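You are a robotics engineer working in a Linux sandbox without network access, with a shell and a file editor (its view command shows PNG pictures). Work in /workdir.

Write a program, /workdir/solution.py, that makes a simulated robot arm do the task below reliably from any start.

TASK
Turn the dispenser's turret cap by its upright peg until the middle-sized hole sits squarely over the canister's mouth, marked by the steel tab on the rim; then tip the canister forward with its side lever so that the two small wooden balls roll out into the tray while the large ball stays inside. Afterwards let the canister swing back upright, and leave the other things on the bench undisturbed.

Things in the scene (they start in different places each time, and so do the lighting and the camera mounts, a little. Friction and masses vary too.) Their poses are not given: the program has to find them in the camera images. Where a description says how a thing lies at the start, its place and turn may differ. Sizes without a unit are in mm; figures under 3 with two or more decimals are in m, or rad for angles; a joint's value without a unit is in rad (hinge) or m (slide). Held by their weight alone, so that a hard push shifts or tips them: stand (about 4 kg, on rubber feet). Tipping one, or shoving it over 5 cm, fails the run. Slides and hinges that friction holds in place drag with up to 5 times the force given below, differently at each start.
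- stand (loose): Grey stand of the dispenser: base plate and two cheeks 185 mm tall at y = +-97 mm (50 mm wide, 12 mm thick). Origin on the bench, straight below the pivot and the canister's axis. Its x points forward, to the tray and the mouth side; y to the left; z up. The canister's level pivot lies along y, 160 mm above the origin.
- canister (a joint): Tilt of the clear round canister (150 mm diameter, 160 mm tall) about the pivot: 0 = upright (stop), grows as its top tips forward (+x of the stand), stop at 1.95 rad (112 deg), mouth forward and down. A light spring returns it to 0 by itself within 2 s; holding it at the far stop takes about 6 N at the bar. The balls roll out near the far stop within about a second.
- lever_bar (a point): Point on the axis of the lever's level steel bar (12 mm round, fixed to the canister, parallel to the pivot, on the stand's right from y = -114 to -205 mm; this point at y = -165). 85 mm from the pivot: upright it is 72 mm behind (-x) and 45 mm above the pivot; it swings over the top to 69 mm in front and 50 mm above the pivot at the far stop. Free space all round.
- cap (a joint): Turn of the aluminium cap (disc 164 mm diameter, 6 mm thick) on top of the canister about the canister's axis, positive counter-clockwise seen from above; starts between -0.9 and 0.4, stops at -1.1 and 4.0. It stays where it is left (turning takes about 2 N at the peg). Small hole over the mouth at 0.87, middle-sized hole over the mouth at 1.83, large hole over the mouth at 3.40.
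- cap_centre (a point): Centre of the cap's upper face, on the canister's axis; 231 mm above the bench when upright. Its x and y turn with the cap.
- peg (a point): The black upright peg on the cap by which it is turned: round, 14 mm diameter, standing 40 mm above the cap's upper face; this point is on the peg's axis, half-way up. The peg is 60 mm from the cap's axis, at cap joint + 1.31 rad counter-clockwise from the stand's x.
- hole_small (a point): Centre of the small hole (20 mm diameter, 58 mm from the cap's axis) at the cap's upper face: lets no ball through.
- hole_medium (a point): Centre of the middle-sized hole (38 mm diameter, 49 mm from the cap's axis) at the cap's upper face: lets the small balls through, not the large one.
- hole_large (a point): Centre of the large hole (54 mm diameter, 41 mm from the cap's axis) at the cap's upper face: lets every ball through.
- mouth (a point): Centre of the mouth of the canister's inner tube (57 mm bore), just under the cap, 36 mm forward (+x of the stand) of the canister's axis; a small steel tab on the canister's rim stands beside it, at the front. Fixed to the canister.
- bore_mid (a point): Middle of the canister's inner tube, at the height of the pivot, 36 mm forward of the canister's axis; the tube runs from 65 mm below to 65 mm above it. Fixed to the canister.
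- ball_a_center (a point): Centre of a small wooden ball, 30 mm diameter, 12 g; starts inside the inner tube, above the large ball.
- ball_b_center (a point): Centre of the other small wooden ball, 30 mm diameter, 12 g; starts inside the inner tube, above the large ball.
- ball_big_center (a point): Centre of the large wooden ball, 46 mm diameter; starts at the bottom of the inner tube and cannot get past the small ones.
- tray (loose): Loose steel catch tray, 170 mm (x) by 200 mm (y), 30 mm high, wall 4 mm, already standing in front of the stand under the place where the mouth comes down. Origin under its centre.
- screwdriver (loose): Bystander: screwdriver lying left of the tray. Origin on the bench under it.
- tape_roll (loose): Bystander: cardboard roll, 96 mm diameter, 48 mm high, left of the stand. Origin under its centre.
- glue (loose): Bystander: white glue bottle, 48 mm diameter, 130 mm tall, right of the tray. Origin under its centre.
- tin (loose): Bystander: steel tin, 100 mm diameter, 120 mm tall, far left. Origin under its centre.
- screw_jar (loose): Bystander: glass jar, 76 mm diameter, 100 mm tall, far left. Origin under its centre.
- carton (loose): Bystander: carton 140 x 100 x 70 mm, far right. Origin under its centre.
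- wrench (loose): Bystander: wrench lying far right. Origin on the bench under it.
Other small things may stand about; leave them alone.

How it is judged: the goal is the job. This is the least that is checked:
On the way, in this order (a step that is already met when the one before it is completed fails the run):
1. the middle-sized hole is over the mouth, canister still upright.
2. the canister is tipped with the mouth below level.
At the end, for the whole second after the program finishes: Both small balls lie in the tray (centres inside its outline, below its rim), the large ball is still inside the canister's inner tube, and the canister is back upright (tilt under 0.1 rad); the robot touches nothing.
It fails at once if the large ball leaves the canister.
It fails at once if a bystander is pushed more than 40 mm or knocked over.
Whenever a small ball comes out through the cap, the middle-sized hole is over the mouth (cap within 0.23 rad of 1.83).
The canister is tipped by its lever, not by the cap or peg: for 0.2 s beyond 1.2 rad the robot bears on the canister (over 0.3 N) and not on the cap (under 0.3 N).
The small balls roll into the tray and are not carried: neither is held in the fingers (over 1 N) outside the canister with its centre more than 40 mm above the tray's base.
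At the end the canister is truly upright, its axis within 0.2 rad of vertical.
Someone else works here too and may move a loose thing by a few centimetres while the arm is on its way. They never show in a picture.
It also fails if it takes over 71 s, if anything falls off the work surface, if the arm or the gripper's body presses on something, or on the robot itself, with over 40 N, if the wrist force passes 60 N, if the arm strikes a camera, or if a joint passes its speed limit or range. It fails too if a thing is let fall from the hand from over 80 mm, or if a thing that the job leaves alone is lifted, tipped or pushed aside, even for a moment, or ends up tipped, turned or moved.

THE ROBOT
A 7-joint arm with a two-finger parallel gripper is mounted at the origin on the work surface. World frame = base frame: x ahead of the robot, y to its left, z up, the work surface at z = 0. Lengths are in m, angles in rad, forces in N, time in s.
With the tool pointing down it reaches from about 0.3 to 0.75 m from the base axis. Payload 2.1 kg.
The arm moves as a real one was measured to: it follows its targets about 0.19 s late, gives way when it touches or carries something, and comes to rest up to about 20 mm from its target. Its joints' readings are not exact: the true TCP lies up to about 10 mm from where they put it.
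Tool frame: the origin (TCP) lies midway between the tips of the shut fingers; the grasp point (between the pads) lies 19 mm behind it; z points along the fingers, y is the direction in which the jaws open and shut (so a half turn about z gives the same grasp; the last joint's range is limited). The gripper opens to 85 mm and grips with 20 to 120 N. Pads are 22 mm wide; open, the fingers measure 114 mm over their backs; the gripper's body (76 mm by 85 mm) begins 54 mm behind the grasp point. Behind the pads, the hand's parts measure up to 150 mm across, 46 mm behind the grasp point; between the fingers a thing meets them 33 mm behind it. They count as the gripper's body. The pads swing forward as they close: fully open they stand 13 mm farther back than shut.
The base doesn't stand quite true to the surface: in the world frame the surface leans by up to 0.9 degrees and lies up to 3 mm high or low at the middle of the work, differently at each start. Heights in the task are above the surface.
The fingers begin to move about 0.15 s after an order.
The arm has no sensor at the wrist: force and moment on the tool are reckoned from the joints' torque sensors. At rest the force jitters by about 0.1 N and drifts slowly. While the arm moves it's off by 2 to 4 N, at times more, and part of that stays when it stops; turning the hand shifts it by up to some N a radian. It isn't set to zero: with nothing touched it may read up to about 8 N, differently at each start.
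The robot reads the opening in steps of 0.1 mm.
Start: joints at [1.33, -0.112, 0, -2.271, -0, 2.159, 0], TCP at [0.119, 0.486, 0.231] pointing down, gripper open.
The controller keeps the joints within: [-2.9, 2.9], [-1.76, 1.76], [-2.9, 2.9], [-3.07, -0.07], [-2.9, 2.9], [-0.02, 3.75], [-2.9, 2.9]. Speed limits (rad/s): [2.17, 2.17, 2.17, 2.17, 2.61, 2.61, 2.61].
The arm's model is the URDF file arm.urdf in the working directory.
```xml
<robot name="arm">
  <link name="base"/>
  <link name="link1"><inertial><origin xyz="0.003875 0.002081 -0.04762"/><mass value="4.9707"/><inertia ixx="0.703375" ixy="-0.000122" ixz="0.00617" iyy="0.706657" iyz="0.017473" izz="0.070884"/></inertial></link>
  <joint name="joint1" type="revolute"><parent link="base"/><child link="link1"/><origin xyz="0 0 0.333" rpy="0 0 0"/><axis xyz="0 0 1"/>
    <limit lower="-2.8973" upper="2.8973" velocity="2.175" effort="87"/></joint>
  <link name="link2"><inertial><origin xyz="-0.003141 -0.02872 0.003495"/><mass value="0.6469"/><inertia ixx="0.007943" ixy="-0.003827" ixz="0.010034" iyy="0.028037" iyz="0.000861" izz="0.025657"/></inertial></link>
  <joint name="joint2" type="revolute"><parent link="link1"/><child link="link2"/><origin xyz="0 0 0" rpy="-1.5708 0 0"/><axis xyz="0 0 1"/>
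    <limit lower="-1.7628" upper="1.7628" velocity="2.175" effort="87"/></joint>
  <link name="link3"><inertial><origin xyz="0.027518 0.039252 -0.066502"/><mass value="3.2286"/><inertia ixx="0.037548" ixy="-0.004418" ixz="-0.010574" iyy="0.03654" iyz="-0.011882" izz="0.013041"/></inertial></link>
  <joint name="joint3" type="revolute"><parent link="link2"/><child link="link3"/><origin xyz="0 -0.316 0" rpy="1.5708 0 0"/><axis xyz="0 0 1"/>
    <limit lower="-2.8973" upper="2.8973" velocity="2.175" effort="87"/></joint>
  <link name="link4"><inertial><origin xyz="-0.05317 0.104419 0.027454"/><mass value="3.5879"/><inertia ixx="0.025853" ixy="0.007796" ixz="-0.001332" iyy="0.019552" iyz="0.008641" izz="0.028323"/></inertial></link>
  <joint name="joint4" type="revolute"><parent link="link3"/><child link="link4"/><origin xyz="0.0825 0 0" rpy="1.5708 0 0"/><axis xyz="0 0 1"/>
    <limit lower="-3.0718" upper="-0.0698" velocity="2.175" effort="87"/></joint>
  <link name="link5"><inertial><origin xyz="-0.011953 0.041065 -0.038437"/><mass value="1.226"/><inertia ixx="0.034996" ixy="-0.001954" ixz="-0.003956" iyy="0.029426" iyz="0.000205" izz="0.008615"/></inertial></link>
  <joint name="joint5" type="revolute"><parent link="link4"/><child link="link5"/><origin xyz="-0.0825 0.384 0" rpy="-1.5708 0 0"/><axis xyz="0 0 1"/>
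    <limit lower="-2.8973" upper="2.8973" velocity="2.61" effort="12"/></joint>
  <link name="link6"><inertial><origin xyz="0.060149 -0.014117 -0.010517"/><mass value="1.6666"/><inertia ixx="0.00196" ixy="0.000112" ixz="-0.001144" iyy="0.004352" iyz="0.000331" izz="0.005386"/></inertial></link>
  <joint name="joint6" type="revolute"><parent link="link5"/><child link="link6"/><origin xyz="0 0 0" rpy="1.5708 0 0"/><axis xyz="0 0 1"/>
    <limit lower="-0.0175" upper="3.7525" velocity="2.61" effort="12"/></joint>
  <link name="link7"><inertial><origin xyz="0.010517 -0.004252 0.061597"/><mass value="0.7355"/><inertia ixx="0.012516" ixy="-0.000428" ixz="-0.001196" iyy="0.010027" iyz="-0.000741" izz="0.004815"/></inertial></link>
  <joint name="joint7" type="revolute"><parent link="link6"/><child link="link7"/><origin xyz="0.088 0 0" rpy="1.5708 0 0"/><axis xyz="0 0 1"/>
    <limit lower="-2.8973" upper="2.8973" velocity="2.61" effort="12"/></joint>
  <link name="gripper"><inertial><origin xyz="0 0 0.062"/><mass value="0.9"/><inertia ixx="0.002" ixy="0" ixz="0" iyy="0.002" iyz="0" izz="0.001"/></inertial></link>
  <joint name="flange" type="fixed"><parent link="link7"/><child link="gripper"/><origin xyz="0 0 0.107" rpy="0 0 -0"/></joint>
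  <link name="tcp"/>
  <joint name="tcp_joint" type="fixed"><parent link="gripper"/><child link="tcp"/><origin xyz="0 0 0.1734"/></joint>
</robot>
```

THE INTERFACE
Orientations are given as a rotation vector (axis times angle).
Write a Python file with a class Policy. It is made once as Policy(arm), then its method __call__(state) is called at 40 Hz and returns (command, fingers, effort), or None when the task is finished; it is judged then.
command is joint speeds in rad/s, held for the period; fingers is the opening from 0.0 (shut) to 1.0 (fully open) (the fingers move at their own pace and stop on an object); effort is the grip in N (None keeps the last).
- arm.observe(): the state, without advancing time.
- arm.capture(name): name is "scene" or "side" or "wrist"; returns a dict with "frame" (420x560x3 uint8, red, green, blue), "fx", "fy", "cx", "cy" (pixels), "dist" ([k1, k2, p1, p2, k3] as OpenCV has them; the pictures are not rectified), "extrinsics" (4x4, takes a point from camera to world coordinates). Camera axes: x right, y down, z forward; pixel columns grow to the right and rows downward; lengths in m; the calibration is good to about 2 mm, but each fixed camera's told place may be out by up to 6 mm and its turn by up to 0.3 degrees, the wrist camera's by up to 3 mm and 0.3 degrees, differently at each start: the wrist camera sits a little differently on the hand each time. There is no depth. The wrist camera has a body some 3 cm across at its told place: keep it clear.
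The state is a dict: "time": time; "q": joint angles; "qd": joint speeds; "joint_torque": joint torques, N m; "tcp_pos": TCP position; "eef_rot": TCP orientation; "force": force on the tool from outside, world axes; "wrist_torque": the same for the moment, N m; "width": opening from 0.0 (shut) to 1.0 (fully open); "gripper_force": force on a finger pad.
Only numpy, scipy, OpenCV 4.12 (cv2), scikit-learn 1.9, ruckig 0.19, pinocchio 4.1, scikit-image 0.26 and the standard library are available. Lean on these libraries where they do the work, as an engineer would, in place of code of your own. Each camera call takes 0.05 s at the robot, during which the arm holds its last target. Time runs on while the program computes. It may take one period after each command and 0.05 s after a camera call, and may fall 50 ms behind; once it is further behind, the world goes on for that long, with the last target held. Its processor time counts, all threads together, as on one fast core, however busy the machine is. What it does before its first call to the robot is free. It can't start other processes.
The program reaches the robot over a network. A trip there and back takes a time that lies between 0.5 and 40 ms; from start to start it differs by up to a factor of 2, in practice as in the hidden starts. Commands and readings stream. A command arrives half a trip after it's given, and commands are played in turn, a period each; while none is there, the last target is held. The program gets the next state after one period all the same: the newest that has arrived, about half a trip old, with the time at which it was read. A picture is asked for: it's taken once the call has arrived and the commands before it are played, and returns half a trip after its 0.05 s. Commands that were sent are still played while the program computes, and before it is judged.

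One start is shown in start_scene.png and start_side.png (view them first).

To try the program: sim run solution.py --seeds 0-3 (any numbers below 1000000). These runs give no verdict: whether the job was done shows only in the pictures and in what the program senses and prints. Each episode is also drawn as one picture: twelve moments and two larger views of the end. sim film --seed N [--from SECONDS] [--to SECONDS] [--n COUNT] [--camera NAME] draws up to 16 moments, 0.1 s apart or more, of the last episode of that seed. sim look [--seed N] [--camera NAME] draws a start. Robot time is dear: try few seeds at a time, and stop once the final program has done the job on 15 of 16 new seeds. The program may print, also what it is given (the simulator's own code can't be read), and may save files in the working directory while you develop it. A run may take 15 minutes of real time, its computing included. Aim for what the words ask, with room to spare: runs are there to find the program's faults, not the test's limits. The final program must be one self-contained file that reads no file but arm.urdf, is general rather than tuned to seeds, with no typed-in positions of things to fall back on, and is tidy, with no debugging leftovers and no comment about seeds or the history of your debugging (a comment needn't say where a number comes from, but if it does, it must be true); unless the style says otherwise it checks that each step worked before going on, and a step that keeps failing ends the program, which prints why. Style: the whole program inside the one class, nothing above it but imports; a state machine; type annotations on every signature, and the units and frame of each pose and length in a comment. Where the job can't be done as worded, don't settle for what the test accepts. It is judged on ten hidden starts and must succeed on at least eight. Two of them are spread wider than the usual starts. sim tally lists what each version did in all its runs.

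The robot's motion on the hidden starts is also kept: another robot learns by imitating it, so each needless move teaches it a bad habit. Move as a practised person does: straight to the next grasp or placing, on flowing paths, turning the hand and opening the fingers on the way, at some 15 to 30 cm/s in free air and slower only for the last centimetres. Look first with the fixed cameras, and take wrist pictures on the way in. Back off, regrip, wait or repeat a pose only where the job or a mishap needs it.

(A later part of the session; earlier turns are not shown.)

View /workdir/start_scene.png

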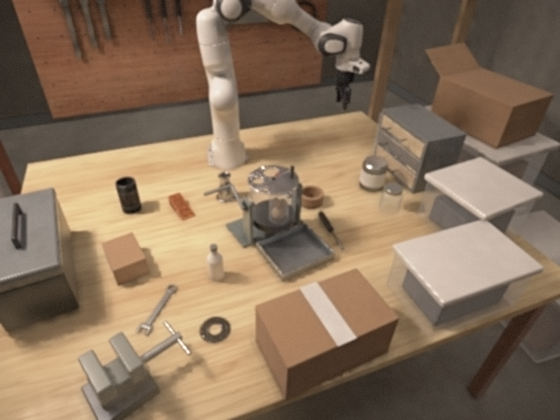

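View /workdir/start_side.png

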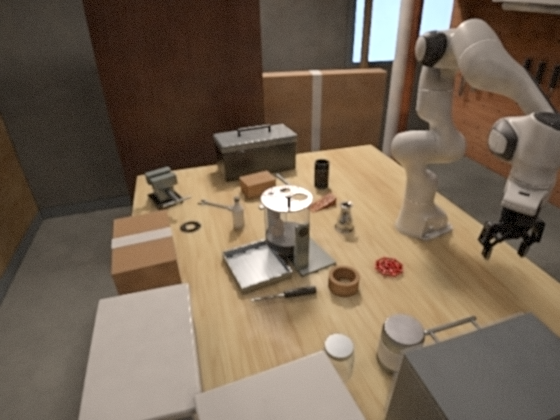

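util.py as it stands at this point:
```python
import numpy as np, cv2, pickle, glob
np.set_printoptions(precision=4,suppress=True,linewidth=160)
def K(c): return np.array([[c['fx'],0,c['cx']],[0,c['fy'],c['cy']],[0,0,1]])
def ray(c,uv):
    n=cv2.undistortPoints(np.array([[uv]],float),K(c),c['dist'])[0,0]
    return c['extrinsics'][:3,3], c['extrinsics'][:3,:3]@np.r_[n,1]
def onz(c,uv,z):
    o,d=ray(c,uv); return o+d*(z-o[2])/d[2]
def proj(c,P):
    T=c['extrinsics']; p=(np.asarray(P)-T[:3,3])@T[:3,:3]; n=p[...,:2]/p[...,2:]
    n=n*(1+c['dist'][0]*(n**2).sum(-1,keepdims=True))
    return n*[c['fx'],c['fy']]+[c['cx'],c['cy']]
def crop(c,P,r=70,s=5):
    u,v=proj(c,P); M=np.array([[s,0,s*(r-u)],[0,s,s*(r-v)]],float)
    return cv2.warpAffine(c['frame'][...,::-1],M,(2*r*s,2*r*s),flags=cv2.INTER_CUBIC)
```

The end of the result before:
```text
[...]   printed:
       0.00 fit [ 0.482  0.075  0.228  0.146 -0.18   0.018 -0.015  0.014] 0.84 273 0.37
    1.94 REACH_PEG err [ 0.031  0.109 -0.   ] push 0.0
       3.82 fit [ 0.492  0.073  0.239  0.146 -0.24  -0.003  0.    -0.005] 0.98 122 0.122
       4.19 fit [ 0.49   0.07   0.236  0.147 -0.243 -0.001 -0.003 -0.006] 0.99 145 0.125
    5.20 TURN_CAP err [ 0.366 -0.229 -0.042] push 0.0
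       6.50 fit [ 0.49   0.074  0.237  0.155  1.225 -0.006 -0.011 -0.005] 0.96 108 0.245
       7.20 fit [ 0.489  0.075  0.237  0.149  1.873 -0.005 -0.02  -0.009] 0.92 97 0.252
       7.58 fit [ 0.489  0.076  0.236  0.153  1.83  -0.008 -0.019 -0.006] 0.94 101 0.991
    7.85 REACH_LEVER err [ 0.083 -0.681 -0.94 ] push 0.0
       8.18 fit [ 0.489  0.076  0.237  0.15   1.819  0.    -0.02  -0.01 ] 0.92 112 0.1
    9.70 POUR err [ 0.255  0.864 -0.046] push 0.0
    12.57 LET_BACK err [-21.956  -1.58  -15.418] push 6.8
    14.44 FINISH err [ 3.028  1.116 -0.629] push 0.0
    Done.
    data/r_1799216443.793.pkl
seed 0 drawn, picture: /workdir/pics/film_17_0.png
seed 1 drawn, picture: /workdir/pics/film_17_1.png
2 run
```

```bash
cd /workdir; cat > lg.py <<'E'
from util import *
import sys
np.set_printoptions(precision=3)
log,pics,fits=pickle.load(open(sys.argv[1],'rb')); t0,t1=float(sys.argv[2]),float(sys.argv[3]); n=int(sys.argv[4])
for i,l in enumerate(log):
    if t0<l['time']<t1 and i%n==0: print(f"{l['time']:.3f} {l['name'][:9]:9s}",l['hand'],'e',(l['err']*1e3).round(1),'F',(l['force']-log[0]['force']).round(1),'push %.1f w %.1f gf %.0f'%(l['push'],l['width']*85,l['gripper_force']))
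E
python lg.py data/r_1799216434.923.pkl 2.4 15 3; python -c "
from util import *
for k,f in enumerate(sorted(glob.glob('data/r_*'))):
    log,pics,fits=pickle.load(open(f,'rb')); P=pics[-1][4][:3]+[.06,0,-.14]
    ims=[crop(p[2],P,55,3) for p in pics if p[1]!='wrist']
    cv2.imwrite(f'pics/t{k}.png',np.vstack([np.hstack(ims[a:b:2]) for a,b in ((0,10),(1,10),(10,20),(11,20))]))
"
```

View /workdir/pics/film_17_0.png

View /workdir/pics/t0.png

View /workdir/pics/t1.png

```text
2.442 REACH_PEG [0.38  0.249 0.385 0.755 0.   ] e [ 0.8 -0.1  0.7] F [ 1.4 -0.2 -0.7] push 0.0 w 40.0 gf 0
2.517 REACH_PEG [0.396 0.235 0.387 0.718 0.   ] e [ 0.6 -0.3  0.7] F [ 2.1 -1.4 -1. ] push 0.0 w 40.0 gf 0
2.592 REACH_PEG [0.413 0.22  0.388 0.682 0.   ] e [ 0.3 -0.6  0.8] F [ 2.5 -0.2 -0.5] push 0.0 w 40.0 gf 0
2.667 REACH_PEG [0.429 0.205 0.389 0.646 0.   ] e [ 0.2 -0.7  0.7] F [ 2.  -0.4 -0.8] push 0.0 w 40.0 gf 0
2.742 REACH_PEG [0.457 0.18  0.387 0.585 0.   ] e [ 0.4 -0.5  0.1] F [ 1.2 -1.3 -1. ] push 0.0 w 40.0 gf 0
2.867 REACH_PEG [ 0.473  0.165  0.384  0.547 -0.   ] e [-0.3 -0.3 -0.4] F [ 2.4 -3.3 -0.1] push 0.0 w 40.0 gf 0
2.942 REACH_PEG [ 0.489  0.151  0.379  0.512 -0.   ] e [-0.1 -0.6 -0.9] F [ 3.8 -0.9  0.8] push 0.0 w 40.0 gf 0
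3.017 REACH_PEG [ 0.505  0.137  0.372  0.479 -0.   ] e [-0.  -1.  -1.3] F [ 2.3 -1.5 -0.9] push 0.0 w 40.0 gf 0
3.092 REACH_PEG [ 0.521  0.124  0.363  0.455 -0.001] e [ 0.1 -1.3 -1.7] F [ 3.6 -1.7 -0.4] push 0.0 w 40.0 gf 0
3.217 REACH_PEG [ 0.543  0.105  0.342  0.434 -0.001] e [-1.  -0.5 -2.1] F [ 3.9 -2.8  0.4] push 0.0 w 40.0 gf 0
3.292 REACH_PEG [ 0.551  0.098  0.329  0.432 -0.001] e [-2.   0.5 -2.1] F [ 3.1 -2.6 -0.2] push 0.0 w 40.0 gf 0
3.367 REACH_PEG [ 0.556  0.095  0.318  0.435 -0.001] e [-2.8  1.1 -2.2] F [ 2.5 -3.8 -0.7] push 0.0 w 40.0 gf 0
3.442 REACH_PEG [ 0.557  0.094  0.309  0.437 -0.001] e [-2.9  1.1 -2. ] F [ 1.6 -2.7 -0.8] push 0.0 w 40.0 gf 0
3.517 REACH_PEG [ 0.556  0.094  0.301  0.437 -0.001] e [-2.5  0.9 -1.5] F [ 1.  -0.9 -0. ] push 0.0 w 40.0 gf 0
3.592 REACH_PEG [ 0.555  0.094  0.294  0.436 -0.001] e [-1.8  0.9 -1.5] F [ 1.4 -0.6 -0.7] push 0.0 w 40.0 gf 0
3.667 REACH_PEG [ 0.555  0.094  0.287  0.436 -0.001] e [-1.1  0.9 -1.4] F [ 1.6 -1.7 -1. ] push 0.0 w 40.0 gf 0
3.742 REACH_PEG [ 0.554  0.093  0.28   0.436 -0.001] e [-0.6  1.  -1.4] F [ 1.6 -1.2 -1.7] push 0.0 w 40.0 gf 0
3.817 REACH_PEG [ 0.554  0.093  0.274  0.436 -0.001] e [-0.4  1.1 -1.5] F [ 2.7 -2.5 -1.6] push 0.0 w 40.0 gf 0
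3.892 REACH_PEG [ 0.554  0.093  0.271  0.436 -0.001] e [-0.2  1.1 -0.6] F [ 2.2 -2.4 -1.2] push 0.0 w 40.0 gf 0
3.967 REACH_PEG [ 0.553  0.093  0.27   0.436 -0.001] e [ 0.2  1.1 -0.3] F [ 2.  -2.  -0.8] push 0.0 w 37.6 gf 0
4.042 REACH_PEG [ 0.553  0.093  0.27   0.436 -0.001] e [ 0.2  1.1 -0.3] F [ 1.9 -1.9 -0.6] push 0.0 w 26.8 gf 0
4.117 REACH_PEG [ 0.553  0.093  0.27   0.436 -0.001] e [ 0.2  1.1 -0.3] F [0.  1.5 2.6] push 0.0 w 15.6 gf 5
4.192 TURN_CAP  [0.553 0.095 0.27  0.437 0.001] e [ 0.7 -0.7 -0.3] F [ 0.8 -2.6  0.8] push -0.1 w 12.1 gf 22
4.267 TURN_CAP  [0.553 0.095 0.27  0.437 0.001] e [ 0.7 -0.7 -0.4] F [ 1.3 -1.5  1.3] push -0.1 w 12.1 gf 22
4.342 TURN_CAP  [0.553 0.095 0.27  0.44  0.001] e [ 0.2 -0.9 -0.4] F [ 1.5 -1.5 -0.2] push -0.1 w 12.1 gf 22
4.417 TURN_CAP  [0.552 0.095 0.27  0.461 0.001] e [-0.4 -1.4 -0.4] F [ 4.3 -1.1 -2.2] push -0.0 w 12.1 gf 22
4.492 TURN_CAP  [0.55  0.094 0.27  0.51  0.001] e [-1.3 -2.1 -0.4] F [ 4.3 -0.4  0.5] push 0.3 w 12.1 gf 22
4.567 TURN_CAP  [0.545 0.091 0.27  0.592 0.002] e [-1.2 -2.6 -0.3] F [ 3.6  0.9 -0.2] push 0.7 w 12.1 gf 22
4.642 TURN_CAP  [0.54  0.088 0.27  0.698 0.002] e [-1.  -3.2 -0.3] F [ 1.1  1.1 -0.7] push 1.1 w 12.1 gf 22
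4.717 TURN_CAP  [0.535 0.083 0.27  0.811 0.003] e [-0.4 -3.5 -0.2] F [1.7 2.7 0.7] push 1.6 w 12.1 gf 22
4.792 TURN_CAP  [0.53  0.078 0.27  0.923 0.004] e [ 0.5 -3.4 -0.2] F [-0.   3.4 -1.4] push 2.0 w 12.1 gf 23
4.867 TURN_CAP  [0.526 0.073 0.27  1.034 0.005] e [ 1.1 -3.4 -0.1] F [-0.1  2.8 -1. ] push 2.4 w 12.1 gf 23
4.942 TURN_CAP  [0.522 0.067 0.27  1.145 0.005] e [ 1.7 -3.4 -0.1] F [-0.7  5.2 -1.5] push 2.8 w 12.1 gf 23
5.017 TURN_CAP  [0.517 0.046 0.27  1.463 0.008] e [ 2.6 -3.1 -0.3] F [-1.3  5.  -1.2] push 3.4 w 12.1 gf 23
5.250 TURN_CAP  [0.516 0.044 0.27  1.505 0.007] e [ 2.9 -6.3 -0.3] F [-2.4  4.3  0.5] push 4.2 w 12.1 gf 23
5.325 TURN_CAP  [0.517 0.042 0.27  1.563 0.007] e [ 3.2 -9.4 -0.3] F [-3.7  6.   1. ] push 5.6 w 12.1 gf 23
5.400 TURN_CAP  [0.517 0.034 0.27  1.664 0.007] e [ 2.6 -4.9 -0.6] F [-4.2  7.4  0.5] push 6.8 w 12.1 gf 22
5.475 TURN_CAP  [0.518 0.026 0.27  1.743 0.007] e [ 2.   0.7 -0.4] F [-1.3  5.6 -2.4] push 7.0 w 12.1 gf 22
5.550 TURN_CAP  [0.518 0.023 0.27  1.794 0.006] e [ 1.7  1.8 -0.2] F [-1.4  4.3 -1.5] push 6.8 w 12.1 gf 22
5.625 TURN_CAP  [0.519 0.022 0.27  1.825 0.005] e [ 1.3  1.  -0.3] F [-2.7  4.3 -2. ] push 6.7 w 12.1 gf 22
5.700 TURN_CAP  [0.519 0.021 0.27  1.841 0.003] e [ 0.9  1.7 -0.4] F [-2.7  4.  -2.6] push 6.5 w 12.1 gf 22
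5.833 TURN_CAP  [0.519 0.02  0.27  1.843 0.003] e [ 0.8  2.2 -0.3] F [-2.4  4.3 -2.1] push 0.0 w 12.1 gf 22
5.908 TURN_CAP  [0.519 0.021 0.27  1.844 0.003] e [ 0.8  1.8 -0.3] F [-1.2 -1.  -1.5] push 0.0 w 12.1 gf 22
5.983 TURN_CAP  [0.519 0.021 0.27  1.844 0.003] e [ 0.9  1.8 -0.3] F [-2.8 -0.4 -0.7] push 0.0 w 18.0 gf 0
6.058 REACH_LEV [0.519 0.021 0.27  1.844 0.003] e [ 0.9  1.7 -0.3] F [-2.8 -0.5 -0.8] push 0.0 w 29.0 gf 0
6.133 REACH_LEV [0.519 0.021 0.27  1.844 0.004] e [ 0.9  1.7 -0.2] F [-2.8 -0.5 -0.9] push 0.0 w 39.3 gf 0
6.208 REACH_LEV [0.519 0.021 0.27  1.844 0.004] e [1.1 0.9 0.1] F [-2.6 -0.3 -1. ] push 0.0 w 40.0 gf 0
6.283 REACH_LEV [0.52  0.019 0.27  1.842 0.003] e [ 1.4 -0.5  0.8] F [-2.9  0.9 -1.7] push 0.0 w 40.0 gf 0
6.408 REACH_LEV [0.522 0.009 0.273 1.844 0.006] e [ 2.3 -2.4  1.7] F [-3.   1.7 -0.8] push 0.0 w 40.0 gf 0
6.483 REACH_LEV [ 0.525 -0.003  0.276  1.846  0.006] e [ 2.1 -2.3  2. ] F [-3.4  1.9  0. ] push 0.0 w 40.0 gf 0
6.558 REACH_LEV [ 0.529 -0.018  0.28   1.851  0.006] e [ 1.7 -2.1  2.2] F [-4.2  1.5 -0.9] push 0.0 w 40.0 gf 0
6.633 REACH_LEV [ 0.533 -0.037  0.283  1.856  0.005] e [ 1.3 -1.5  2.3] F [-3.7  2.  -0. ] push 0.0 w 40.0 gf 0
6.708 REACH_LEV [ 0.539 -0.059  0.286  1.863  0.004] e [ 1.1 -1.1  2.3] F [-2.3  2.1 -0.5] push 0.0 w 40.0 gf 0
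6.783 REACH_LEV [ 0.544 -0.081  0.287  1.87   0.004] e [ 1.  -0.7  1.9] F [-4.8 -0.2  0.2] push 0.0 w 40.0 gf 0
6.858 REACH_LEV [ 0.549 -0.102  0.286  1.877  0.003] e [ 0.7 -0.2  1.2] F [-3.8  0.6 -0.4] push 0.0 w 40.0 gf 0
6.933 REACH_LEV [ 0.553 -0.118  0.281  1.882  0.001] e [-0.   0.5  0.1] F [-3.1 -0.2  1.1] push 0.0 w 40.0 gf 0
7.008 REACH_LEV [ 0.557 -0.13   0.274  1.886 -0.001] e [-0.8  1.2 -0.9] F [-3.6 -1.4 -0.4] push 0.0 w 40.0 gf 0
7.083 REACH_LEV [ 0.559 -0.137  0.264  1.888 -0.002] e [-1.5  1.6 -1.8] F [-3.5 -0.8 -0.4] push 0.0 w 40.0 gf 0
7.158 REACH_LEV [ 0.56  -0.14   0.254  1.888 -0.004] e [-2.1  1.8 -2.2] F [-3.4 -0.2  0.1] push 0.0 w 40.0 gf 0
7.233 REACH_LEV [ 0.56  -0.139  0.246  1.888 -0.004] e [-2.1  1.6 -1.6] F [-2.3  1.7 -0.9] push 0.0 w 40.0 gf 0
7.308 REACH_LEV [ 0.559 -0.139  0.239  1.888 -0.004] e [-1.4  1.4 -1. ] F [-2.3 -0.1 -1.1] push 0.0 w 40.0 gf 0
7.383 REACH_LEV [ 0.558 -0.139  0.232  1.888 -0.003] e [-0.7  1.2 -0.7] F [-2.5 -0.4 -0.7] push 0.0 w 40.0 gf 0
7.458 REACH_LEV [ 0.558 -0.139  0.225  1.888 -0.002] e [-0.3  1.1 -0.7] F [-2.4 -0.9 -1.5] push 0.0 w 40.0 gf 0
7.533 REACH_LEV [ 0.558 -0.139  0.219  1.888 -0.002] e [-0.2  1.  -1. ] F [-1.4  0.3 -1.1] push 0.0 w 40.0 gf 0
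7.608 REACH_LEV [ 0.558 -0.139  0.215  1.888 -0.003] e [-0.1  1.  -0.6] F [-1.7  0.8 -1.5] push 0.0 w 40.0 gf 0
7.683 REACH_LEV [ 0.558 -0.139  0.213  1.888 -0.002] e [ 0.2  0.9 -0.4] F [-1.7  1.1 -1.4] push 0.0 w 40.0 gf 0
7.758 REACH_LEV [ 0.558 -0.139  0.213  1.888 -0.002] e [ 0.2  0.9 -0.4] F [-1.4  1.3 -1. ] push 0.0 w 30.5 gf 0
7.833 REACH_LEV [ 0.558 -0.139  0.213  1.888 -0.002] e [ 0.2  0.9 -0.3] F [-1.3  1.2 -0.8] push 0.0 w 19.3 gf 0
7.908 POUR      [ 0.558 -0.139  0.213  1.888 -0.002] e [ 0.2  0.9 -0.4] F [-0.2  0.9 -1.2] push -0.0 w 11.0 gf 22
7.983 POUR      [ 0.558 -0.139  0.213  1.888 -0.002] e [ 0.1  0.9 -0.4] F [-0.2  0.6 -1. ] push -0.0 w 11.0 gf 22
8.058 POUR      [ 0.558 -0.139  0.213  1.888 -0.002] e [ 0.1  0.9 -0.4] F [-0.6  1.  -1.7] push -0.0 w 11.0 gf 22
8.133 POUR      [ 0.558 -0.139  0.214  1.889 -0.002] e [0.6 1.  0.4] F [-0.   0.2 -4. ] push 0.0 w 11.0 gf 22
8.208 POUR      [ 0.559 -0.138  0.216  1.888 -0.   ] e [1.5 1.2 1.9] F [-2.8 -1.9 -4.5] push 0.3 w 11.0 gf 22
8.283 POUR      [ 0.562 -0.137  0.22   1.886  0.004] e [3.4 1.9 4.3] F [-6.7 -3.  -4.5] push 1.1 w 11.0 gf 22
8.358 POUR      [ 0.567 -0.136  0.226  1.884  0.009] e [6.  2.8 6.1] F [-10.1  -4.   -2.5] push 2.4 w 11.0 gf 22
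8.433 POUR      [ 0.574 -0.133  0.234  1.883  0.01 ] e [6.6 3.1 4.9] F [-11.2  -3.4  -2.4] push 3.9 w 11.0 gf 22
8.508 POUR      [ 0.584 -0.13   0.242  1.883  0.006] e [5.6 2.7 2.4] F [-8.2 -3.2 -2.2] push 5.1 w 11.0 gf 21
8.583 POUR      [ 0.594 -0.127  0.249  1.883  0.005] e [5.5 2.7 0.8] F [-10.1  -3.6  -1. ] push 6.1 w 11.0 gf 21
8.658 POUR      [ 0.605 -0.123  0.253  1.883  0.003] e [ 5.4  2.8 -0.5] F [-12.4  -3.3   0.4] push 7.0 w 11.0 gf 21
8.733 POUR      [ 0.617 -0.119  0.256  1.883 -0.002] e [ 3.2  2.  -2.3] F [-10.   -3.1   2.2] push 7.7 w 11.0 gf 21
8.808 POUR      [ 0.63  -0.115  0.258  1.884 -0.007] e [ 1.3  1.2 -4.1] F [-9.7 -3.2  4.4] push 8.1 w 11.0 gf 21
8.883 POUR      [ 0.641 -0.111  0.259  1.884 -0.007] e [ 0.8  1.1 -6.1] F [-10.9  -1.5   7.1] push 8.4 w 11.0 gf 21
8.958 POUR      [ 0.653 -0.107  0.259  1.884 -0.011] e [-0.7  0.6 -8.9] F [-11.5  -3.1  10.2] push 8.7 w 11.0 gf 21
9.033 POUR      [ 0.665 -0.103  0.258  1.884 -0.019] e [ -3.3  -0.4 -11.9] F [-8.9 -3.8 10.1] push 9.1 w 11.0 gf 21
9.108 POUR      [ 0.676 -0.099  0.256  1.885 -0.025] e [ -6.1  -1.4 -14.8] F [-7.8 -2.1 12.6] push 9.4 w 11.0 gf 21
9.183 POUR      [ 0.685 -0.096  0.254  1.885 -0.031] e [ -8.9  -2.4 -17.3] F [-6.1 -0.7 13.6] push 9.8 w 11.0 gf 21
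9.258 POUR      [ 0.691 -0.094  0.252  1.886 -0.035] e [-11.2  -3.2 -18.9] F [-5.2 -0.7 14.8] push 10.3 w 11.0 gf 21
9.333 POUR      [ 0.697 -0.092  0.249  1.888 -0.04 ] e [-14.   -4.2 -19.2] F [-3.1  0.6 13.5] push 10.8 w 11.0 gf 21
9.408 POUR      [ 0.703 -0.09   0.245  1.889 -0.048] e [-17.3  -5.4 -18. ] F [-1.5  0.8 10.5] push 11.0 w 11.0 gf 21
9.483 POUR      [ 0.706 -0.089  0.242  1.89  -0.052] e [-19.9  -6.  -15.6] F [-1.4  0.9 14.8] push 10.8 w 11.0 gf 22
9.558 POUR      [ 0.707 -0.089  0.239  1.891 -0.051] e [-20.   -6.5 -14.1] F [-2.2 -0.1  5.7] push 10.5 w 11.0 gf 21
9.833 POUR      [ 0.704 -0.089  0.225  1.889 -0.032] e [-16.7  -5.8   0.1] F [-0.6 -2.   0.7] push 8.3 w 11.0 gf 21
10.008 POUR      [ 0.704 -0.09   0.225  1.889 -0.032] e [-16.7  -5.6   0.5] F [-0.6 -1.1  2.9] push 6.0 w 11.0 gf 21
10.283 POUR      [ 0.704 -0.09   0.225  1.889 -0.032] e [-16.7  -5.6   0.4] F [-1.1 -0.4  1.5] push 3.2 w 11.0 gf 21
10.467 POUR      [ 0.704 -0.09   0.225  1.889 -0.031] e [-16.1  -5.4   0.1] F [-0.8  0.3  0.1] push 1.0 w 11.0 gf 21
10.642 POUR      [ 0.702 -0.09   0.226  1.888 -0.027] e [-14.5  -4.9  -0.5] F [-1.   0.  -0.2] push -0.9 w 11.0 gf 21
10.817 LET_BACK  [ 0.7   -0.091  0.226  1.887 -0.023] e [-12.5  -4.2  -1.2] F [-1.5  0.3 -0.1] push -2.5 w 11.0 gf 21
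10.892 LET_BACK  [ 0.699 -0.091  0.227  1.886 -0.022] e [-11.6  -4.   -1.6] F [-1.4  0.7 -0.2] push -3.5 w 11.0 gf 21
10.967 LET_BACK  [ 0.698 -0.092  0.228  1.885 -0.02 ] e [-10.1  -3.5  -2. ] F [-0.2  0.5 -2.6] push -4.4 w 11.0 gf 20
11.042 LET_BACK  [ 0.693 -0.093  0.229  1.883 -0.015] e [-7.1 -2.5 -2. ] F [-0.2 -0.3 -4.8] push -5.0 w 11.0 gf 20
11.117 LET_BACK  [ 0.686 -0.096  0.232  1.881 -0.008] e [-3.6 -1.3 -1.1] F [-2.8 -0.7 -5.9] push -5.4 w 11.0 gf 20
11.192 LET_BACK  [ 0.677 -0.099  0.237  1.882 -0.002] e [-1.  -0.3  0.1] F [-3.7  0.3 -5.5] push -5.6 w 11.0 gf 20
11.267 LET_BACK  [ 0.667 -0.102  0.242  1.883  0.001] e [0.5 0.4 1.1] F [-5.7 -0.5 -3.7] push -5.7 w 11.0 gf 20
11.342 LET_BACK  [ 0.655 -0.106  0.247  1.882  0.006] e [2.8 1.3 1.2] F [-6.7  0.  -3.2] push -5.5 w 11.0 gf 20
11.417 LET_BACK  [ 0.642 -0.111  0.251  1.882  0.011] e [5.4 2.3 0.9] F [-6.6 -1.4 -1.7] push -4.7 w 11.0 gf 21
11.492 LET_BACK  [ 0.63  -0.115  0.254  1.882  0.016] e [7.5 3.  0.2] F [-8.7 -1.6 -1. ] push -3.5 w 11.0 gf 21
11.567 LET_BACK  [ 0.619 -0.119  0.255  1.882  0.018] e [ 8.2  3.4 -0.6] F [-9.2 -1.6  0.2] push -2.1 w 11.0 gf 21
11.642 LET_BACK  [ 0.608 -0.122  0.255  1.882  0.02 ] e [ 8.6  3.6 -1.5] F [-11.3  -2.1   4.3] push -0.6 w 11.0 gf 21
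11.717 LET_BACK  [ 0.602 -0.124  0.254  1.884  0.007] e [ 3.8  2.2 -2.4] F [-6.  -1.6  5.4] push 0.3 w 11.0 gf 21
11.792 LET_BACK  [ 0.597 -0.126  0.252  1.884 -0.004] e [-1.5  0.4 -4.4] F [ 0.2 -0.9  3.1] push 0.1 w 11.0 gf 21
11.867 LET_BACK  [ 0.589 -0.129  0.248  1.884 -0.005] e [-3.1 -0.  -5.1] F [-0.3  0.5  1.9] push -0.6 w 11.0 gf 21
11.942 LET_BACK  [ 0.58  -0.132  0.241  1.884 -0.004] e [-3.  0. -5.] F [-1.6  1.2  3.3] push -1.5 w 11.0 gf 22
12.017 LET_BACK  [ 0.574 -0.134  0.235  1.885 -0.004] e [-2.8 -0.  -4.9] F [-2.6 -1.2  3.6] push -2.3 w 11.0 gf 22
12.092 LET_BACK  [ 0.568 -0.135  0.23   1.884 -0.005] e [-2.3  0.1 -4.5] F [-1.6 -0.5  3.2] push -3.1 w 11.0 gf 22
12.167 LET_BACK  [ 0.564 -0.137  0.225  1.884 -0.004] e [-1.2  0.3 -3.1] F [-2.3 -0.6  3.3] push -3.7 w 11.0 gf 22
12.242 LET_BACK  [ 0.561 -0.138  0.22   1.882 -0.003] e [-0.3  0.6 -1.7] F [-3.6 -0.4  4. ] push -4.1 w 11.0 gf 23
12.317 LET_BACK  [ 0.559 -0.138  0.217  1.881 -0.002] e [ 0.2  0.7 -0.8] F [-4.3 -0.1  3.3] push -4.2 w 11.0 gf 23
12.392 LET_BACK  [ 0.558 -0.139  0.214  1.879 -0.001] e [0.8 0.8 0.1] F [-3.8 -0.8  3. ] push -4.1 w 11.0 gf 23
12.467 LET_BACK  [ 0.557 -0.139  0.214  1.879 -0.001] e [0.9 0.9 0.3] F [-3.3 -0.2  3.3] push 0.0 w 11.0 gf 23
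12.542 LET_BACK  [ 0.558 -0.139  0.214  1.879 -0.001] e [0.8 0.9 0.2] F [-3.7 -0.   2.1] push 0.0 w 11.0 gf 23
12.617 LET_BACK  [ 0.558 -0.139  0.214  1.879 -0.002] e [ 0.5  0.8 -0.2] F [-3.9  1.3  0.3] push 0.0 w 13.4 gf 0
12.692 FINISH    [ 0.558 -0.139  0.214  1.88  -0.002] e [ 0.4  0.7 -0.2] F [-3.7  1.2  0.1] push 0.0 w 24.2 gf 0
12.767 FINISH    [ 0.558 -0.138  0.214  1.88  -0.002] e [ 0.4  0.5 -0.2] F [-3.5  1.3  0.1] push 0.0 w 35.4 gf 0
12.842 FINISH    [ 0.558 -0.138  0.214  1.88  -0.002] e [ 0.3  0.3 -0.2] F [-3.2  1.2 -0.3] push 0.0 w 40.0 gf 0
12.917 FINISH    [ 0.558 -0.138  0.216  1.881 -0.001] e [ 0.3 -0.   1. ] F [-3.7  0.6 -1.3] push 0.0 w 40.0 gf 0
12.992 FINISH    [ 0.558 -0.138  0.22   1.881 -0.   ] e [ 0.5 -0.3  2.3] F [-3.2  0.2 -1.6] push 0.0 w 40.0 gf 0
13.067 FINISH    [ 0.558 -0.138  0.228  1.881  0.   ] e [ 0.4 -0.3  3.2] F [-2.1  0.6 -1. ] push 0.0 w 40.0 gf 0
13.142 FINISH    [ 0.558 -0.138  0.24   1.881  0.   ] e [ 0.2 -0.3  3.5] F [-2.9 -0.3 -1.5] push 0.0 w 40.0 gf 0
13.217 FINISH    [ 0.558 -0.138  0.255  1.881 -0.   ] e [ 0.3 -0.3  3.7] F [-2.8 -0.2 -0.6] push 0.0 w 40.0 gf 0
13.292 FINISH    [ 0.558 -0.137  0.268  1.881  0.   ] e [ 0.6 -0.4  2.4] F [-3.8 -1.7 -0.5] push 0.0 w 40.0 gf 0
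13.367 FINISH    [ 0.558 -0.137  0.278  1.882  0.   ] e [ 0.7 -0.4  0.7] F [-4.8 -0.5  0.8] push 0.0 w 40.0 gf 0
13.442 FINISH    [ 0.558 -0.137  0.284  1.882 -0.   ] e [ 0.5 -0.4 -0.7] F [-5.8  1.1  0.3] push 0.0 w 40.0 gf 0
13.517 FINISH    [ 0.558 -0.138  0.287  1.883 -0.001] e [ 0.2 -0.3 -1.5] F [-5.1  0.9  0.7] push 0.0 w 40.0 gf 0
```

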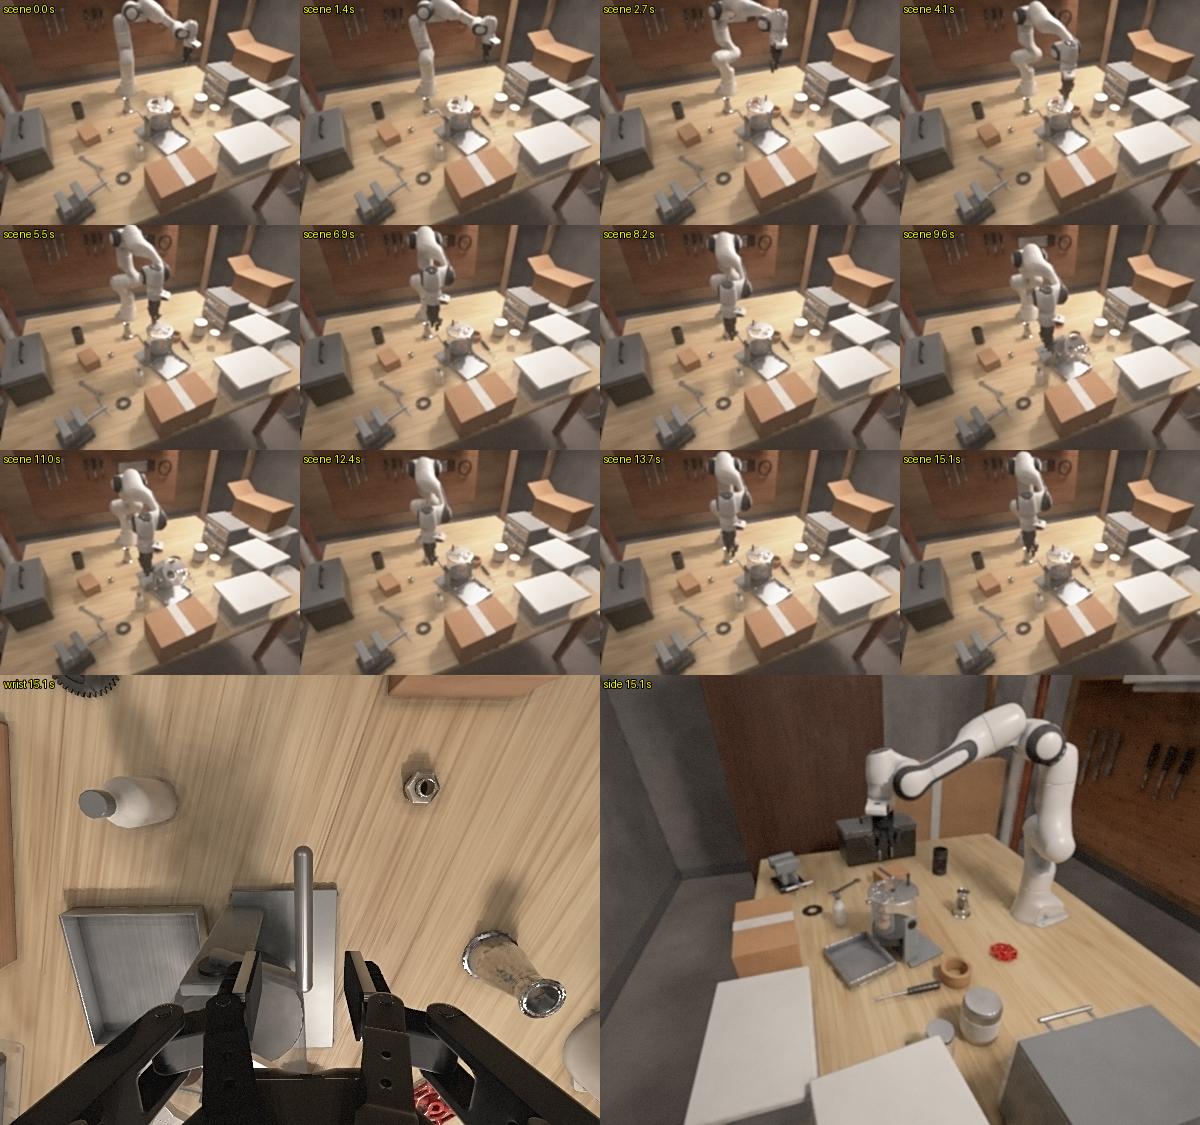

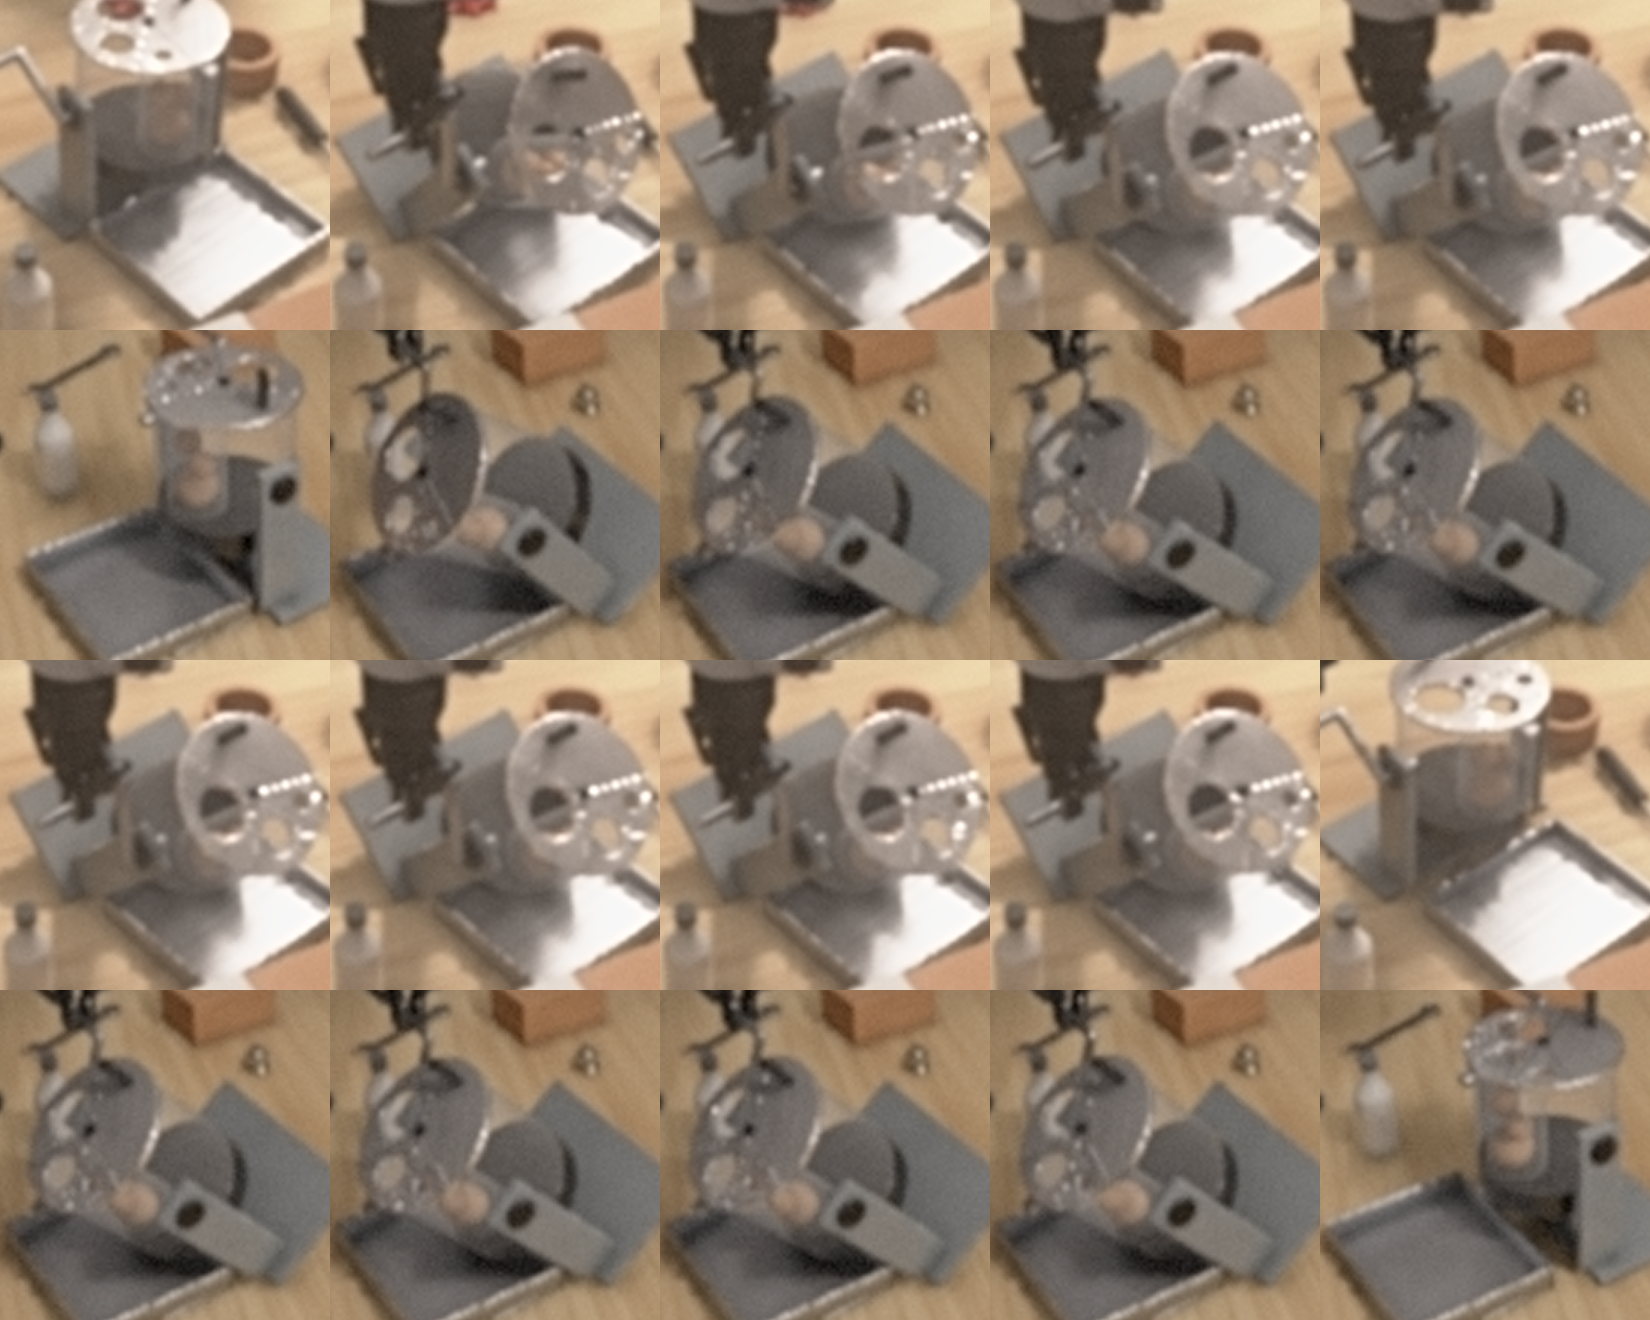

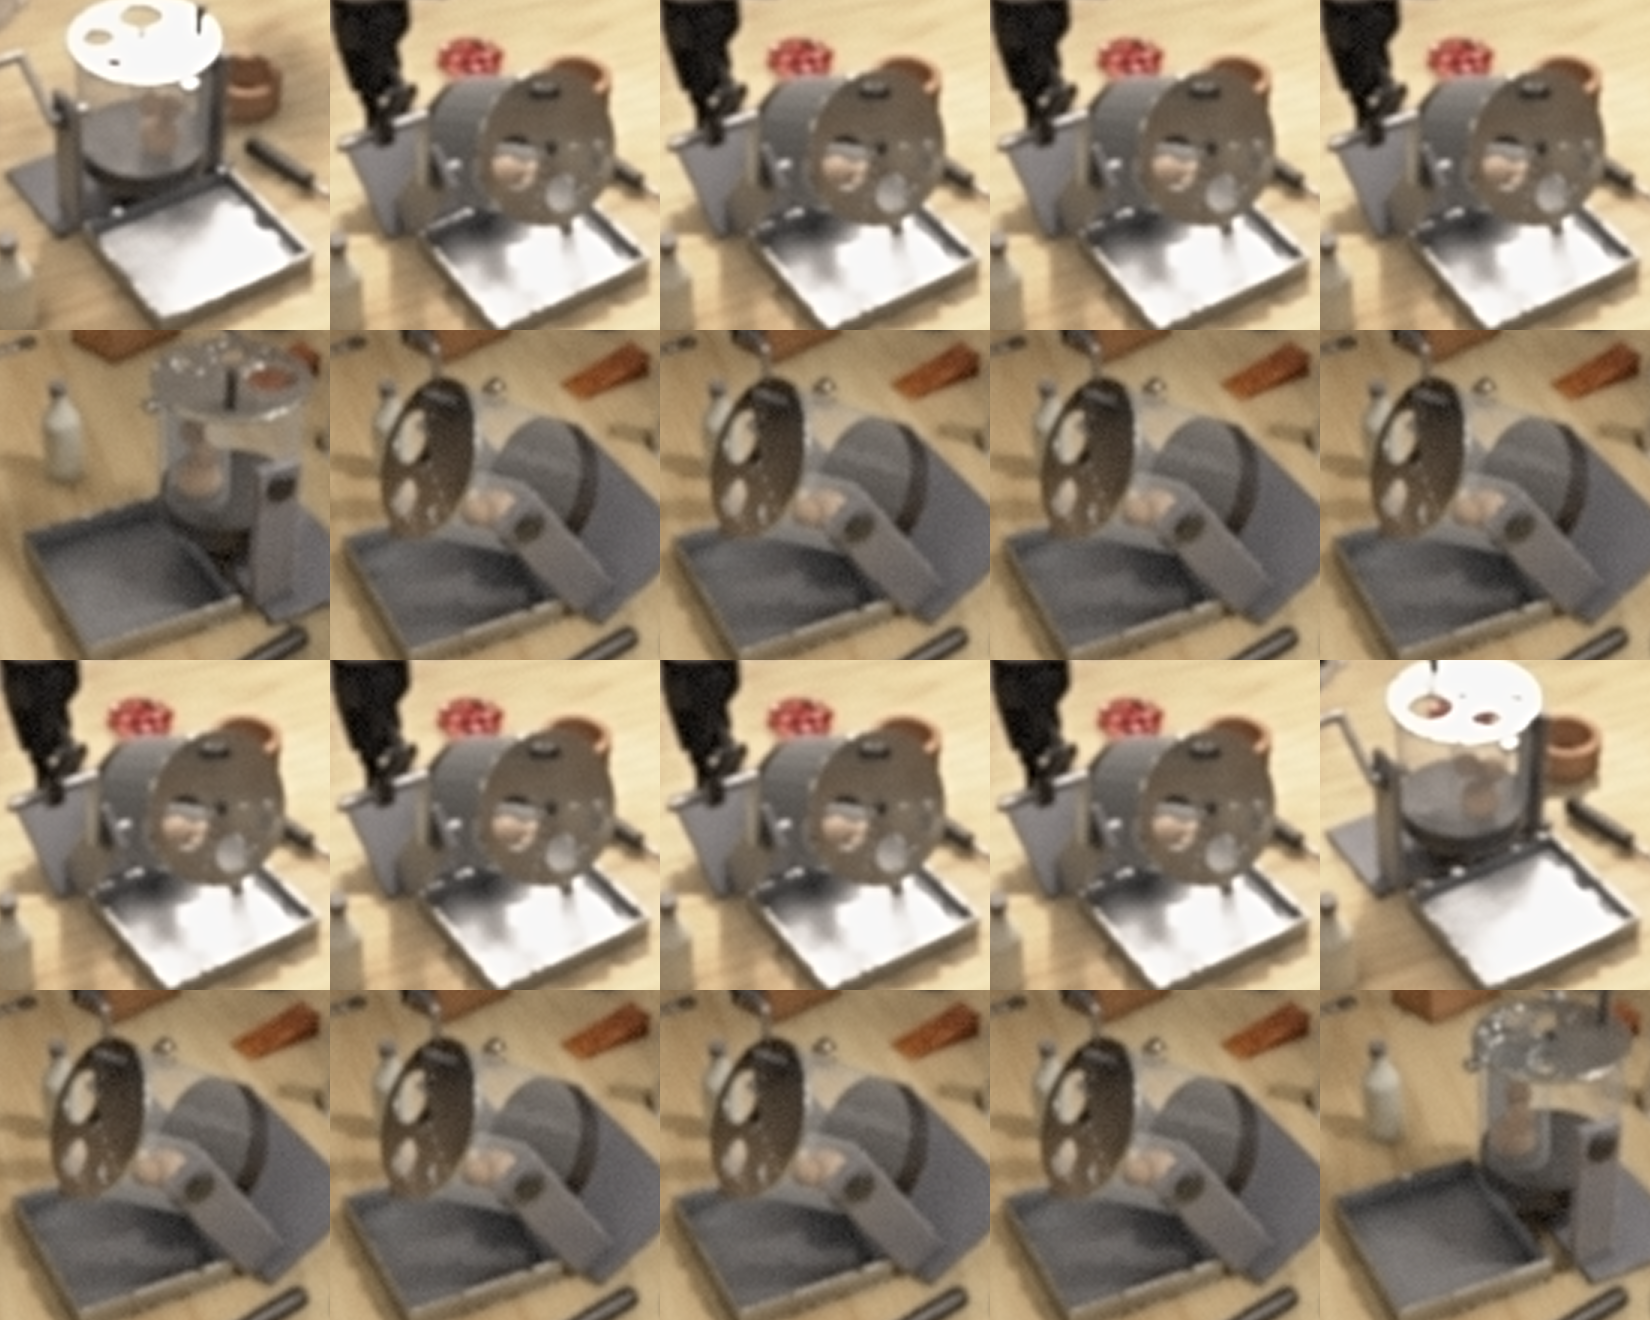

